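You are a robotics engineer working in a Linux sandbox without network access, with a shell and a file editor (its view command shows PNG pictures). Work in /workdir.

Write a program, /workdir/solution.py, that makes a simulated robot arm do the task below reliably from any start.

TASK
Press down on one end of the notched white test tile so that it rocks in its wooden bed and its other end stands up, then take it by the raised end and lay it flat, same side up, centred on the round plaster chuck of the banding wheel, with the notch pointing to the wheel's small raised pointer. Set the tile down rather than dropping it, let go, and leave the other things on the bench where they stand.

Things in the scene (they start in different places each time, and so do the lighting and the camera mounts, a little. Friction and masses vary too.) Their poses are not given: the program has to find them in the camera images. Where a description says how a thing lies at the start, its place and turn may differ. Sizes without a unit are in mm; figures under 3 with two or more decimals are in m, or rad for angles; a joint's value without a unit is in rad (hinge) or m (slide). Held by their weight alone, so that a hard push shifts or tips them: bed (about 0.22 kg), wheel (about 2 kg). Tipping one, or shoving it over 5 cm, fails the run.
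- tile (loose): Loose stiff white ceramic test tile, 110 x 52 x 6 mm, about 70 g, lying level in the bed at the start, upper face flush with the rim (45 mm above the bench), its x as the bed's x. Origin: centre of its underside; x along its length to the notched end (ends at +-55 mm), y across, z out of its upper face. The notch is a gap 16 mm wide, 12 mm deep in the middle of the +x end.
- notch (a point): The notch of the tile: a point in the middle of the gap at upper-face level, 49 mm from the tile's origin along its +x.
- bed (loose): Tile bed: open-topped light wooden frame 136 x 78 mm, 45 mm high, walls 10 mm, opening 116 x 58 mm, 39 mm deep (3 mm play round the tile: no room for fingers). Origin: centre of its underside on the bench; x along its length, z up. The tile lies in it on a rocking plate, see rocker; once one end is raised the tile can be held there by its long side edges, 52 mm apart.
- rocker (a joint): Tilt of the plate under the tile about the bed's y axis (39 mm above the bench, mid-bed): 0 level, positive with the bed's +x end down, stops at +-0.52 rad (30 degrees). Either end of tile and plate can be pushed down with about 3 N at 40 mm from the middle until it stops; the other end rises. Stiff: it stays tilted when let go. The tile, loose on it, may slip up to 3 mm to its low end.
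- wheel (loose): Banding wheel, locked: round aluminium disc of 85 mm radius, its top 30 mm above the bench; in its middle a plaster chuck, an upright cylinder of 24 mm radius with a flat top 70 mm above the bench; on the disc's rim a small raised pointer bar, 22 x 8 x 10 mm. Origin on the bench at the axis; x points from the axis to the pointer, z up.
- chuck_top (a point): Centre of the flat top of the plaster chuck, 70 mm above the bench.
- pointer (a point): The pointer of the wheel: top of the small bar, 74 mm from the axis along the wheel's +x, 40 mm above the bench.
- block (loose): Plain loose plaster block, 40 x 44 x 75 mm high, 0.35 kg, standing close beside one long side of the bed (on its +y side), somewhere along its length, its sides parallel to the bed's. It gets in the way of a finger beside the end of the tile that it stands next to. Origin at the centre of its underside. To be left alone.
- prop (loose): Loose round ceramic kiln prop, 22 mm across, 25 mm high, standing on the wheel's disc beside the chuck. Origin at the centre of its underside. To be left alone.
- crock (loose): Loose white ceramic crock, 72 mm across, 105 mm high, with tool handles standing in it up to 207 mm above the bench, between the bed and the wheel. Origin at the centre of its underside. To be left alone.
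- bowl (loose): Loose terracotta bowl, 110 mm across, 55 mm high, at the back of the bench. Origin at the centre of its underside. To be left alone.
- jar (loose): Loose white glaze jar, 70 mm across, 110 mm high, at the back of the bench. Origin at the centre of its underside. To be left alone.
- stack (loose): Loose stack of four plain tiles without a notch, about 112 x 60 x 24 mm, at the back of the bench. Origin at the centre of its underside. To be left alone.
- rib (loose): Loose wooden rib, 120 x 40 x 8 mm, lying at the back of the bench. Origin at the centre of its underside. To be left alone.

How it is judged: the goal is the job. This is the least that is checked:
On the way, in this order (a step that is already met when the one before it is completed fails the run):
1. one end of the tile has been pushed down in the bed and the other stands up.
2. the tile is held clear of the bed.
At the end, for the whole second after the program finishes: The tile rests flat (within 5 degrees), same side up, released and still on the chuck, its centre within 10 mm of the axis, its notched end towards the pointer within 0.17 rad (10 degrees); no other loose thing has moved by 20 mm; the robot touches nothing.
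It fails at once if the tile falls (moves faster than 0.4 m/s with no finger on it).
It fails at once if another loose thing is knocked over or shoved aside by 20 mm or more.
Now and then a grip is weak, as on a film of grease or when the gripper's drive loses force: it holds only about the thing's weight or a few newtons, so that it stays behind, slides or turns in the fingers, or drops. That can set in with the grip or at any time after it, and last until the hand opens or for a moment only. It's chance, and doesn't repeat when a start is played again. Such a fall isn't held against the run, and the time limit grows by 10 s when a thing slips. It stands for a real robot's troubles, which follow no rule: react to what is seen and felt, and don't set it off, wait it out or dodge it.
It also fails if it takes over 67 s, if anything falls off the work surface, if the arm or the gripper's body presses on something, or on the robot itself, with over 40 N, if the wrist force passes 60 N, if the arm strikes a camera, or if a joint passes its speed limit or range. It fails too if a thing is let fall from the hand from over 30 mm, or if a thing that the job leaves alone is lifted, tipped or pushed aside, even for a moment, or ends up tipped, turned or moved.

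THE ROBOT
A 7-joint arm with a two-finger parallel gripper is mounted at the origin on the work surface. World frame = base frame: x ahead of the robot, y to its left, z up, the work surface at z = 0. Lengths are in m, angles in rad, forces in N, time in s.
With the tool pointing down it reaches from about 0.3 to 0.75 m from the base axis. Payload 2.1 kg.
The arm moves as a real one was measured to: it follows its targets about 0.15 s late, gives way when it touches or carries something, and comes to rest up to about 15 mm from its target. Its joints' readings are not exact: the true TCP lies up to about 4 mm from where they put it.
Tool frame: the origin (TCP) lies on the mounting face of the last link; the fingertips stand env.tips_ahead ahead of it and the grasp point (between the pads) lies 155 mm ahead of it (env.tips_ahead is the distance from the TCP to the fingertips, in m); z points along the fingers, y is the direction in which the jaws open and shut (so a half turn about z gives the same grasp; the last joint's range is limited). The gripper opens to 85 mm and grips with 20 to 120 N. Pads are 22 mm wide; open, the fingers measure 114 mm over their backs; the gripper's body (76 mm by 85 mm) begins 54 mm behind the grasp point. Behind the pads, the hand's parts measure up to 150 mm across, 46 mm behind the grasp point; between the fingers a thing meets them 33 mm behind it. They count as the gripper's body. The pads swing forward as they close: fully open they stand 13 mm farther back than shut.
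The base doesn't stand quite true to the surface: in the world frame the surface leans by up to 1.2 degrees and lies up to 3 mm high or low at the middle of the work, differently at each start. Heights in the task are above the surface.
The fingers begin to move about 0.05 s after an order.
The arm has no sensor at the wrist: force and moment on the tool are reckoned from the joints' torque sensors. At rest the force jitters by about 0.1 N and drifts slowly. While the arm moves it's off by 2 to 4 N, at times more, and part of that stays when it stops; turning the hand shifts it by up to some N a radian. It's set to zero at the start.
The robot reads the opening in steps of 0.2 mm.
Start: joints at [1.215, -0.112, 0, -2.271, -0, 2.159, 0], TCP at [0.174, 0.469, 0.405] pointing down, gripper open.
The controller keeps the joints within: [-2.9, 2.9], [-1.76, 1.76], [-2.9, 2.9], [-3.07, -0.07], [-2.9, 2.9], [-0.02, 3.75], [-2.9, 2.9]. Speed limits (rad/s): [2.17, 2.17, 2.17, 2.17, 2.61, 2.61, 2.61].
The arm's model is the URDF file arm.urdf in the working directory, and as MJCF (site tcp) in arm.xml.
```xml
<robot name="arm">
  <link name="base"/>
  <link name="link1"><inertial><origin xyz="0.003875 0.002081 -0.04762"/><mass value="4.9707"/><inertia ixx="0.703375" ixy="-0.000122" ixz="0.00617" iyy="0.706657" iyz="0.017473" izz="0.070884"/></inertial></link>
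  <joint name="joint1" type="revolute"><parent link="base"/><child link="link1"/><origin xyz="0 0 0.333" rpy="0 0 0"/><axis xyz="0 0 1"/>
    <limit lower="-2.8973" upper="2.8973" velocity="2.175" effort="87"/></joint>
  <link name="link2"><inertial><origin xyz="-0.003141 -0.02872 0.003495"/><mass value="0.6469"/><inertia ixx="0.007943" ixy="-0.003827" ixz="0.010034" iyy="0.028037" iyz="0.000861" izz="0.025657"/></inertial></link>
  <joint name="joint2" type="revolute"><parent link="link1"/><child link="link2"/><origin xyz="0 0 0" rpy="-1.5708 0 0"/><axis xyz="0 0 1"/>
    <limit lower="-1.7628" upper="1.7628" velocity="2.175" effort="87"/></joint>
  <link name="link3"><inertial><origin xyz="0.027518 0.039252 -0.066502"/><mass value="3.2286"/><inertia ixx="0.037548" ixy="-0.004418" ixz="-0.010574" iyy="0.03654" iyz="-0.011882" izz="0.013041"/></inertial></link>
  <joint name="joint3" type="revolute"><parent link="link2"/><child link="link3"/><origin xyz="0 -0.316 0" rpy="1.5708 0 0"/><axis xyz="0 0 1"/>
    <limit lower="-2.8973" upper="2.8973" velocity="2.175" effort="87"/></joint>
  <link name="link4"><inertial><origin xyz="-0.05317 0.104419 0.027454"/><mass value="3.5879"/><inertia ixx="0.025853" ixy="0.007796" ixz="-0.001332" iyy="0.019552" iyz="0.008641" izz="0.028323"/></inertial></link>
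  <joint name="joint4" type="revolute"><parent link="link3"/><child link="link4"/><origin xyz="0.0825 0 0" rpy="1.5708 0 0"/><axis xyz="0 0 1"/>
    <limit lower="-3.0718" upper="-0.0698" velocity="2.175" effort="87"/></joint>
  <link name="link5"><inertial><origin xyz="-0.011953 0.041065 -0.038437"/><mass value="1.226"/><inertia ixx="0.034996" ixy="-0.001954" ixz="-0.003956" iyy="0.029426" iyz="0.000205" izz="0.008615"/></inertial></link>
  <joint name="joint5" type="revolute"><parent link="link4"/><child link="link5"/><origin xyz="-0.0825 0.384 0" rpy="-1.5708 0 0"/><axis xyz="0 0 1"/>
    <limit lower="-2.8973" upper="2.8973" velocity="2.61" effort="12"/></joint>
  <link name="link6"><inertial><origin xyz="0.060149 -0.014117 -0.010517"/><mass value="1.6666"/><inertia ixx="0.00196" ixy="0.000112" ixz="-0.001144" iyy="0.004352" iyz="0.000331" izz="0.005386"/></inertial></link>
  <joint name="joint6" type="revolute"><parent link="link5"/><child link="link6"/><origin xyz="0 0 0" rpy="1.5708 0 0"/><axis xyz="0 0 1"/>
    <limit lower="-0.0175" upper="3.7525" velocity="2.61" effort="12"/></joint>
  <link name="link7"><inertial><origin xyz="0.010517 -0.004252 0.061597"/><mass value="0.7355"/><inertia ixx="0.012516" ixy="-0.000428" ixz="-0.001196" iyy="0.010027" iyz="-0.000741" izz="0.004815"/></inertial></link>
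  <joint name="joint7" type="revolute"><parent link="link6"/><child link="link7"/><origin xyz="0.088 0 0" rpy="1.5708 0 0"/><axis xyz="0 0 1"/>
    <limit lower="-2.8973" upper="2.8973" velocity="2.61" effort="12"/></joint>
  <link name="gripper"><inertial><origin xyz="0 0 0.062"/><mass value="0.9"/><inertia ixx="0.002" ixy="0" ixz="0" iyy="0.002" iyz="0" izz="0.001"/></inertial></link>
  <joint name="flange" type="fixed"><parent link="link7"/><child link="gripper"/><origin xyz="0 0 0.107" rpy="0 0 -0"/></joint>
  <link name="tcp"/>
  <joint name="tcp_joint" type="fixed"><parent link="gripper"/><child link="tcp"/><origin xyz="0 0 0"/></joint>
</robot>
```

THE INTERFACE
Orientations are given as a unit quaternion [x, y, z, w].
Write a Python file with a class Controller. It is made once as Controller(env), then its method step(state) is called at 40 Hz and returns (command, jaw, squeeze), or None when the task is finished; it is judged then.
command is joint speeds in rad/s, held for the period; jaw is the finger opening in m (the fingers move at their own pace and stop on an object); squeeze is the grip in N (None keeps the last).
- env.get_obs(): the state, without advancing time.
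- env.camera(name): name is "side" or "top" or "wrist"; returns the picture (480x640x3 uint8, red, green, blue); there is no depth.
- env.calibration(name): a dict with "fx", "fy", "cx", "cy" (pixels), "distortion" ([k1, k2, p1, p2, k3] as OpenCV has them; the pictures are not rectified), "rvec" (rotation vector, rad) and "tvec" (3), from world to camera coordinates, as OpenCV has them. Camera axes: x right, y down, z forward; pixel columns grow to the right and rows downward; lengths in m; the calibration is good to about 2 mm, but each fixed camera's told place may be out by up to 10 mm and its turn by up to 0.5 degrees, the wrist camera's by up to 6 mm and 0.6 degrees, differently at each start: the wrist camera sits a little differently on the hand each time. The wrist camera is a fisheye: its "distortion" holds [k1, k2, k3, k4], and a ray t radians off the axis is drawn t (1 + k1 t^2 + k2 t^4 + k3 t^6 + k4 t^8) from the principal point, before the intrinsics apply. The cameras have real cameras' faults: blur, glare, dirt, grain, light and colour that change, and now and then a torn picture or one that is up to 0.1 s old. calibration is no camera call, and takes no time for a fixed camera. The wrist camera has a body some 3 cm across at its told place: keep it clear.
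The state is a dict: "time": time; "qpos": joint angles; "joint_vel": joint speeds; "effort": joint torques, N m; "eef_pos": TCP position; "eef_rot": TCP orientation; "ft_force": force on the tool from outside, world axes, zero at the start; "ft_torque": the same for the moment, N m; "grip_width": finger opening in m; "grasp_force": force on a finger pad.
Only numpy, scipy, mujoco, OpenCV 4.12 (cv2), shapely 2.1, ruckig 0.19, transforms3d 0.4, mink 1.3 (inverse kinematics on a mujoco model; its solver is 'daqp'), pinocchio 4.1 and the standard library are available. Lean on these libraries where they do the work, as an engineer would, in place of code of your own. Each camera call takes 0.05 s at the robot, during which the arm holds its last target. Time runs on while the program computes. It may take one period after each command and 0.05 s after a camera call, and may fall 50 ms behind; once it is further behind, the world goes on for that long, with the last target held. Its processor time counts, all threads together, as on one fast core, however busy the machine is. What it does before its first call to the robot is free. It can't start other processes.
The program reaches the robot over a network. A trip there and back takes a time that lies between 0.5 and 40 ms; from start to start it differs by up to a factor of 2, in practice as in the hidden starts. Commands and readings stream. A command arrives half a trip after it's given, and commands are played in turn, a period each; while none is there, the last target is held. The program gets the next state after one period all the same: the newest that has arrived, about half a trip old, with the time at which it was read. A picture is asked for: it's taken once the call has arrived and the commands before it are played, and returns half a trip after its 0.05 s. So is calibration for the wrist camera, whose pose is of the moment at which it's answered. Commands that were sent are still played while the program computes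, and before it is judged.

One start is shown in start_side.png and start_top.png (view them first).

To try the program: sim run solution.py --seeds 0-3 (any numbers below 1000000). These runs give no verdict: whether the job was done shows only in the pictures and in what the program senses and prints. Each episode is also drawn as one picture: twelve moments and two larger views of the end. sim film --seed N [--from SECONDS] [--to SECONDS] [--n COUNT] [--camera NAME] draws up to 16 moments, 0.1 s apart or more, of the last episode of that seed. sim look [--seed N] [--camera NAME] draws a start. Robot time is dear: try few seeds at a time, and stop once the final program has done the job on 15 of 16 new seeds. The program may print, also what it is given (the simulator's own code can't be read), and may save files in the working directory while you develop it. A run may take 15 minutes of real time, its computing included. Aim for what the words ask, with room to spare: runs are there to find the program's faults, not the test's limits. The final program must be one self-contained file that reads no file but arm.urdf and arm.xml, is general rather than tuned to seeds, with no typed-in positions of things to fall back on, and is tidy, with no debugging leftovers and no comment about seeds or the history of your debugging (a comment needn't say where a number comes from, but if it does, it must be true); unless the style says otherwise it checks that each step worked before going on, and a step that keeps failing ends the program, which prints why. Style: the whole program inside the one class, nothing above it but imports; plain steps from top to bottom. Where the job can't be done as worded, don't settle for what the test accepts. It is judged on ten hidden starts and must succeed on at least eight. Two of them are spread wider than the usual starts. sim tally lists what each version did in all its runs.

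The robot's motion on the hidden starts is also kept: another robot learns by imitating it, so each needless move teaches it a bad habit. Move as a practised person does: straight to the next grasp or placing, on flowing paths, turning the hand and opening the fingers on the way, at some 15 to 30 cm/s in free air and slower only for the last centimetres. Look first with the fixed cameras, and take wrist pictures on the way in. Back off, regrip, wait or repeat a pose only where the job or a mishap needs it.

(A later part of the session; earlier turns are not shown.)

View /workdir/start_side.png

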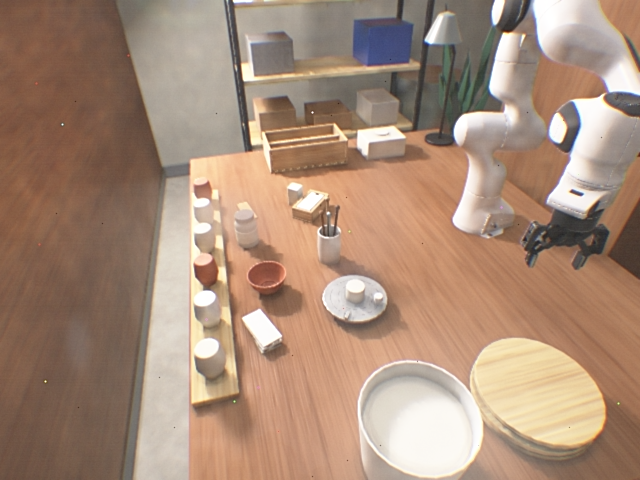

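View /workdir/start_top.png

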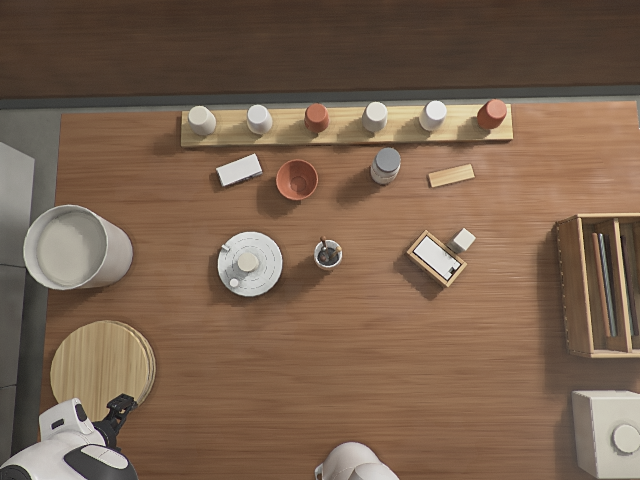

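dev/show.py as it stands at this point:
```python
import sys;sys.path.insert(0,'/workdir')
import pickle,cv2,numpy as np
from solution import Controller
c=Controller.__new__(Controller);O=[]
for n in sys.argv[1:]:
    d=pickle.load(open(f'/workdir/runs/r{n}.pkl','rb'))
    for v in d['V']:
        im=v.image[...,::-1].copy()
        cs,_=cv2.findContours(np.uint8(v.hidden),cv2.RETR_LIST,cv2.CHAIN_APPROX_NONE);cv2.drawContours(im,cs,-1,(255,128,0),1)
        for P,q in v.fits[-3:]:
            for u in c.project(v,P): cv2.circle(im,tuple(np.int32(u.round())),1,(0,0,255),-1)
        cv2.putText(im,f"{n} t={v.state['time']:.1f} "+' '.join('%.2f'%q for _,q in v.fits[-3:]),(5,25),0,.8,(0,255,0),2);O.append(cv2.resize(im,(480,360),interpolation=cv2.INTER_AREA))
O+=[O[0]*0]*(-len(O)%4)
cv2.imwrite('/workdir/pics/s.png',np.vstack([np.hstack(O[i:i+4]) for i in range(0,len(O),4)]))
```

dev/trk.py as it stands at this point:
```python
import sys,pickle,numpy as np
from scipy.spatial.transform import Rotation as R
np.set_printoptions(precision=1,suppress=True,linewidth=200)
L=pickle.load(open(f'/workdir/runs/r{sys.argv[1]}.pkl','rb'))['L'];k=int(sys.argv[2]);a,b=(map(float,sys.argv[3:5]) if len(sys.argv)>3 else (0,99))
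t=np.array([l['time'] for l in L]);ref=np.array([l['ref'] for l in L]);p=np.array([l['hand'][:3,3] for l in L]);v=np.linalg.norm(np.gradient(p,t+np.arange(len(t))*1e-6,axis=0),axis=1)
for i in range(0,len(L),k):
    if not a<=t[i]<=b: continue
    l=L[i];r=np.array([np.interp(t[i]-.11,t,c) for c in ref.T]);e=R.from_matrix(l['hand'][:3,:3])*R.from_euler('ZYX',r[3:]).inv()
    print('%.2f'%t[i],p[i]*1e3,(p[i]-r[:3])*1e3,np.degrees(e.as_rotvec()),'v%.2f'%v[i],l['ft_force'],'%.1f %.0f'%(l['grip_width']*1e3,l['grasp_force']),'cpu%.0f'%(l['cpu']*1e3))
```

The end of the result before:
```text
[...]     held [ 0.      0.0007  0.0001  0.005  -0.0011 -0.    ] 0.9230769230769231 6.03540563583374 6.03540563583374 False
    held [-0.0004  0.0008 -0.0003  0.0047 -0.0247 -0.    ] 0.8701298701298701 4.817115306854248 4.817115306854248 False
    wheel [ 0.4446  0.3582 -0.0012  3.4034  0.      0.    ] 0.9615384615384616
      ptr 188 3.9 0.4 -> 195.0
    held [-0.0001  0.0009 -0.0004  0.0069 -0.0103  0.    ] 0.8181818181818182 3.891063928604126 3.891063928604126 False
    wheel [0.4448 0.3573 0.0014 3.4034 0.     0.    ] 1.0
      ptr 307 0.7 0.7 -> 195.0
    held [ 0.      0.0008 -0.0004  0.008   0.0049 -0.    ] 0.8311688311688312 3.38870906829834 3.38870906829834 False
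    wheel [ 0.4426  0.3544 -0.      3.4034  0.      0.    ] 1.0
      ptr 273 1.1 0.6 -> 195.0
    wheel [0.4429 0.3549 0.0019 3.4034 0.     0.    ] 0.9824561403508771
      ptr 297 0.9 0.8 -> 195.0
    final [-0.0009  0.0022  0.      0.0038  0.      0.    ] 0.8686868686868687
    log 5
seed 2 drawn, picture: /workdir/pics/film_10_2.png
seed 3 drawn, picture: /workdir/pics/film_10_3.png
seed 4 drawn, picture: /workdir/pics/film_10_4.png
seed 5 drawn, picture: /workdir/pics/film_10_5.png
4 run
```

```bash
cd /workdir; python dev/show.py 7 5; cp pics/s.png pics/s1.png; python dev/show.py 6;  python dev/trk.py 7 2 5.4 7.6; python dev/trk.py 5 3 4 7
```

View /workdir/pics/s1.png

View /workdir/pics/s.png

```text
5.42 [535.9 354.3  66.8] [ 0.7 -0.3 -0.3] [-0.2  0.1 -0. ] v0.05 [ 0.7  3.6 -0.1] 67.1 0 cpu2
5.47 [535.3 354.2  64.7] [ 0.4 -0.4 -0.1] [-0.2  0.1  0. ] v0.04 [ 1.4  3.3 -0.2] 67.1 0 cpu0
5.53 [535.1 354.1  62.9] [ 0.3 -0.3  0.2] [-0.2  0.1  0. ] v0.04 [0.9 3.  0.1] 67.1 0 cpu0
5.58 [535.  354.2  61.2] [ 0.3 -0.3  0.4] [-0.2  0.1  0.1] v0.04 [ 1.1  3.2 -0.3] 67.1 0 cpu0
5.62 [534.9 354.2  59.3] [ 0.3 -0.2  0.4] [-0.1  0.1  0.1] v0.04 [ 0.8  3.6 -0.5] 67.1 0 cpu0
5.67 [534.8 354.2  57.6] [ 0.2 -0.2  0.1] [-0.1  0.1  0.1] v0.03 [ 0.7  3.3 -0.7] 67.1 0 cpu2
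5.72 [534.7 354.2  56.4] [ 0.2 -0.2 -0.5] [-0.1  0.1  0.1] v0.02 [ 0.8  3.5 -0.8] 67.1 0 cpu0
5.78 [534.6 354.2  56. ] [ 0.  -0.2 -0.7] [-0.1  0.1  0.1] v0.00 [ 0.4  3.4 -1.1] 67.1 0 cpu0
5.83 [534.5 354.4  56. ] [-0.  -0.  -0.7] [-0.1  0.1  0.1] v0.00 [ 1.   3.6 -0.2] 64.6 0 cpu0
5.88 [534.4 354.4  56. ] [-0.1  0.  -0.7] [-0.1  0.1  0.1] v0.00 [ 0.6  3.5 -0.7] 57.5 0 cpu0
5.92 [534.4 354.5  56. ] [-0.1  0.1 -0.7] [-0.1  0.1  0.1] v0.01 [-2.7  0.8 10. ] 50.6 46 cpu19
5.97 [534.6 354.6  56.5] [ 0.1  0.2 -0.2] [-0.1  0.1  0.1] v0.00 [0.5 3.2 0.4] 50.4 46 cpu1
6.03 [534.6 354.6  56.5] [ 0.1  0.2 -0.3] [-0.1  0.1  0.1] v0.00 [ 0.2  3.2 -0. ] 50.4 46 cpu0
6.08 [534.6 354.6  56.5] [ 0.1  0.2 -0.4] [-0.1  0.1  0.1] v0.00 [ 0.6  3.2 -0.1] 50.4 46 cpu0
6.12 [534.6 354.6  56.5] [ 0.1  0.2 -1. ] [-0.1  0.1  0.1] v0.01 [ 0.4  3.1 -1. ] 50.4 47 cpu0
6.17 [534.8 354.8  57.1] [ 0.3  0.4 -2.2] [-0.1  0.   0.1] v0.03 [ 0.5  3.3 -2.5] 50.8 40 cpu1
6.22 [535.2 355.3  59. ] [ 0.7  0.9 -3.4] [ 0.  -0.1  0.2] v0.06 [ 0.7  3.2 -1.7] 51.9 5 cpu0
6.28 [535.6 355.7  62.6] [ 1.   1.4 -4.1] [ 0.1 -0.2  0.2] v0.09 [ 0.8  2.7 -1.3] 51.9 3 cpu1
6.33 [535.9 356.1  67.6] [ 1.3  1.7 -4.1] [ 0.2 -0.3  0.1] v0.11 [ 0.4  1.5 -0.5] 51.9 0 cpu2
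6.46 [536.5 356.1  86.1] [ 1.9  1.7 -2.6] [ 0.2 -0.4  0.1] v0.17 [ 0.5  2.6 -1.2] 32.9 0 cpu31
6.51 [536.5 355.9  94.8] [ 2.   1.5 -2.4] [ 0.2 -0.4  0.1] v0.18 [ 0.7  1.8 -0.2] 25.0 0 cpu2
6.56 [536.2 355.5 103.3] [ 1.7  1.1 -2.4] [ 0.1 -0.4  0. ] v0.17 [0.4 3.  1.8] 16.8 0 cpu0
6.61 [535.8 355.  111.5] [ 1.2  0.7 -2.3] [ 0.1 -0.4  0. ] v0.16 [0.5 2.5 0.2] 8.8 0 cpu0
6.66 [535.4 354.5 119.3] [ 1.   0.3 -0.3] [ 0.  -0.4 -0. ] v0.14 [0.6 1.2 1.5] 1.2 0 cpu0
6.71 [535.2 354.1 124.9] [0.9 0.  2. ] [-0.  -0.4 -0.1] v0.08 [1.6 1.4 1.4] 0.0 0 cpu0
6.76 [535.  353.8 127.5] [ 0.7 -0.1  3.7] [-0.  -0.4 -0.1] v0.02 [2.2 1.5 1.5] 0.0 0 cpu1
6.81 [534.9 353.8 127.5] [ 0.6 -0.2  3.6] [-0.1 -0.4 -0.1] v0.02 [ 1.9  2.  -0. ] 0.0 0 cpu0
6.86 [534.3 353.4 126.2] [ 0.1 -0.6  2.4] [-0.1 -0.3 -0.1] v0.03 [ 2.   1.7 -0.6] 0.0 0 cpu0
6.91 [533.9 353.1 125.4] [-0.4 -0.9  1.6] [-0.2 -0.2 -0.1] v0.01 [ 2.4  1.6 -0.7] 0.0 0 cpu1
6.96 [533.8 353.  125.2] [-0.5 -1.   1.2] [-0.2 -0.2 -0.1] v0.00 [ 2.1  1.5 -0.3] 5.8 0 cpu0
7.01 [533.8 353.  125.1] [-0.5 -1.   0.9] [-0.2 -0.2 -0.1] v0.00 [ 2.5  1.4 -0. ] 13.3 0 cpu0
7.06 [533.8 353.  125.2] [-0.5 -0.9 -0.2] [-0.2 -0.2 -0.1] v0.01 [ 2.4  1.7 -0.4] 20.7 0 cpu0
7.11 [534.  353.2 126.2] [-0.3 -0.8 -1.9] [-0.1 -0.2 -0.1] v0.03 [ 2.4  1.4 -1.2] 28.3 0 cpu0
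7.16 [534.2 353.2 128.7] [-0.1 -0.7 -3.4] [-0.1 -0.3 -0.1] v0.07 [ 2.5  1.7 -1.8] 35.8 0 cpu2
7.21 [534.4 353.2 133. ] [ 0.1 -0.8 -3.7] [-0.  -0.3 -0.2] v0.10 [ 2.4  1.7 -1. ] 43.2 0 cpu0
7.26 [534.5 353.2 138.2] [ 0.2 -0.8 -2.8] [ 0.  -0.4 -0.3] v0.10 [2.2 1.8 0.3] 50.6 0 cpu2
7.31 [534.6 353.2 142.8] [ 0.1 -1.  -1.7] [ 0.2 -0.5 -0.3] v0.09 [2.3 1.7 0.2] 58.1 0 cpu0
7.36 [534.5 353.2 146.8] [-0.3 -1.2 -0.9] [ 0.2 -0.6 -0.3] v0.07 [ 2.3  2.8 -0.9] 65.3 0 cpu0
7.41 [534.3 353.3 150.4] [-1.  -1.4 -0.1] [ 0.3 -0.6 -0.2] v0.07 [ 0.5  2.1 -1.3] 72.2 0 cpu0
7.46 [534.5 353.7 154.2] [-1.5 -1.5  1.3] [ 0.3 -0.6 -0.2] v0.08 [ 0.5  2.2 -1.1] 78.9 0 cpu0
7.51 [535.2 354.4 157.7] [-1.5 -1.3  2.9] [ 0.2 -0.4 -0.2] v0.07 [ 0.1  3.1 -0.9] 84.4 0 cpu0
7.56 [536.3 355.3 160.5] [-1.  -0.8  4.2] [ 0.1 -0.1 -0.2] v0.05 [0.9 3.5 0.4] 85.0 0 cpu0
4.00 [ 474.5 -287.4  147.9] [-0.2 -7.1  2.4] [-0.1 -0.1  0.3] v0.19 [ 0.2 -6.3  2.3] 0.0 0 cpu1
4.15 [ 476.4 -284.8  114.8] [ 1.  -3.7 -1.5] [-0.1 -0.2  0.5] v0.25 [ 0.4 -2.2  0.7] 0.0 0 cpu0
4.22 [ 476.4 -283.7   97.6] [ 0.8 -3.1 -4.9] [-0.  -0.1  0.6] v0.20 [-1.  -1.6 -2.8] 0.0 0 cpu0
4.30 [ 476.7 -283.9   85.4] [ 1.  -3.7 -5.6] [-0.  -0.1  0.6] v0.13 [-1.2 -2.3 -1. ] 0.0 0 cpu1
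4.38 [ 477.  -283.9   77.4] [ 1.2 -4.  -4.2] [-0.  -0.1  0.5] v0.09 [-0.4 -2.3  0.4] 0.0 0 cpu2
4.45 [ 476.8 -283.6   71.4] [ 1.  -3.9 -2.4] [-0.  -0.1  0.5] v0.07 [ 0.2 -1.4  1.6] 0.0 0 cpu1
4.53 [ 476.3 -283.    66.3] [ 0.4 -3.4 -1.1] [ 0.  -0.   0.5] v0.07 [ 0.2 -1.7  1.7] 0.0 0 cpu0
4.60 [ 475.6 -282.5   61.5] [-0.2 -2.9 -0.6] [0.1 0.  0.5] v0.06 [ 0.1 -2.6  1.7] 0.0 0 cpu0
4.67 [ 475.4 -282.    57.2] [-0.5 -2.5 -0.5] [0.1 0.1 0.6] v0.05 [ 0.7 -2.2  1.7] 0.0 0 cpu0
4.75 [ 475.4 -281.7   53.3] [-0.5 -2.2 -0.5] [0.1 0.1 0.6] v0.05 [ 0.5 -2.2  1.3] 0.0 0 cpu0
4.83 [ 475.5 -281.3   49.4] [-0.4 -1.8 -0.6] [0.1 0.1 0.6] v0.05 [ 0.6 -2.1  1.2] 0.0 0 cpu0
4.90 [ 475.7 -280.9   45.4] [-0.2 -1.4 -0.8] [0.1 0.1 0.7] v0.05 [ 0.5 -2.2  0.7] 0.0 0 cpu0
4.97 [ 476.  -280.7   41.7] [ 0.1 -1.2 -0.8] [0.1 0.1 0.7] v0.04 [-0.9 -1.9  4.4] -0.0 2 cpu2
5.05 [ 476.3 -280.9   39.4] [ 0.4 -1.4  0.7] [0.  0.  0.7] v0.03 [-0.9 -1.3  5. ] -0.0 2 cpu0
5.12 [ 476.5 -281.    37.6] [ 0.6 -1.6  2.6] [ 0.  -0.   0.7] v0.03 [-0.4 -1.2  5.3] -0.0 2 cpu0
5.20 [ 476.7 -281.1   35.3] [ 0.8 -1.7  4.1] [-0.  -0.1  0.7] v0.04 [-0.6 -1.2  6.1] -0.0 2 cpu1
5.28 [ 476.9 -281.2   32.1] [ 1.  -1.7  4.6] [-0.1 -0.2  0.7] v0.05 [ 0.1 -2.1  6.3] -0.0 2 cpu0
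5.35 [ 477.1 -281.3   28.1] [ 1.2 -1.8  4.3] [-0.1 -0.2  0.6] v0.06 [ 0.8 -2.7  5.3] -0.0 2 cpu0
5.42 [ 477.2 -281.3   23.8] [ 1.3 -1.9  3.1] [-0.2 -0.3  0.6] v0.05 [ 0.9 -2.9  3.8] -0.0 2 cpu0
5.50 [ 478.2 -282.    21.6] [ 2.3 -2.5  2.6] [-0.3 -0.5  0.5] v0.02 [ 1.8 -4.3  5. ] -0.0 3 cpu1
5.58 [ 478.2 -282.    21.3] [ 2.3 -2.5  2.7] [-0.3 -0.6  0.4] v0.00 [ 0.2 -3.9  7.1] -0.0 3 cpu1
5.65 [ 478.2 -282.    21.3] [ 2.3 -2.5  2.6] [-0.3 -0.6  0.4] v0.00 [ 0.3 -4.1  6.8] -0.0 4 cpu1
5.72 [ 478.3 -282.    21.5] [ 2.4 -2.6  2.1] [-0.3 -0.6  0.4] v0.00 [ 0.5 -4.   3.8] -0.0 2 cpu0
5.80 [ 478.1 -281.9   22.2] [ 2.2 -2.4 -0.7] [-0.3 -0.5  0.4] v0.03 [ 1.5 -3.2 -0.9] 0.0 0 cpu0
5.88 [ 476.5 -280.9   25.3] [ 0.6 -1.4 -5.2] [-0.1 -0.2  0.4] v0.08 [ 0.4 -2.3 -1.6] 0.0 0 cpu1
5.95 [ 475.6 -280.3   34.1] [-0.3 -0.8 -8.3] [ 0.  -0.   0.4] v0.16 [ 0.6 -1.3 -1.9] 0.0 0 cpu0
6.03 [ 475.6 -280.2   48.7] [-0.3 -0.8 -8. ] [0.1 0.1 0.4] v0.22 [ 0.3 -0.6 -0.6] 0.0 0 cpu0
6.10 [ 475.5 -279.5   64.6] [-0.2 -0.9 -4.7] [-0.   0.1  0.4] v0.20 [ 0.1 -2.2  1.1] 9.6 0 cpu0
6.17 [ 474.9 -276.3   77.1] [-0.2 -0.6 -2.3] [-0.2  0.1  0.2] v0.15 [-0.3 -2.6  1. ] 20.7 0 cpu0
6.25 [ 473.4 -269.4   85.7] [-0.3  0.2 -1.8] [-0.3  0.2 -0.2] v0.15 [ 0.2 -2.2  0.1] 32.0 0 cpu2
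6.33 [ 471.1 -258.8   91.8] [-0.6  0.8 -1.9] [-0.4  0.3 -0.4] v0.18 [-0.4 -2.2  1. ] 43.2 0 cpu1
6.40 [ 467.9 -245.4   96.2] [-0.9  1.4 -1.5] [-0.4  0.4 -0.5] v0.20 [-0.2 -1.1  0.8] 54.3 0 cpu0
6.47 [ 464.8 -232.2   98.6] [-1.3  1.9 -0.9] [-0.2  0.4 -0.6] v0.17 [ 0.5 -1.1  1.3] 65.3 0 cpu0
6.62 [ 460.4 -212.2   97.9] [-1.8  3.6  1.1] [ 0.4  0.4 -0.6] v0.11 [ 0.2 -2.7  0.1] 67.1 0 cpu0
6.70 [ 459.3 -206.5   95.4] [-1.7  3.9  2.4] [ 0.5  0.3 -0.6] v0.06 [ 1.5 -3.3  1.5] 67.1 0 cpu0
6.78 [ 458.6 -205.2   90.6] [-2.1  3.5  3.4] [ 0.5  0.4 -0.5] v0.09 [ 1.  -3.6  2. ] 67.1 0 cpu0
6.92 [ 459.5 -207.6   74.5] [-1.1  0.8  0.9] [ 0.2  0.3 -0.4] v0.11 [ 0.3 -3.4 -0.1] 67.1 0 cpu0
7.00 [ 459.5 -207.9   67.3] [-1.1  0.5 -0.6] [ 0.2  0.3 -0.3] v0.08 [ 0.2 -2.1 -0.7] 67.1 0 cpu0
```

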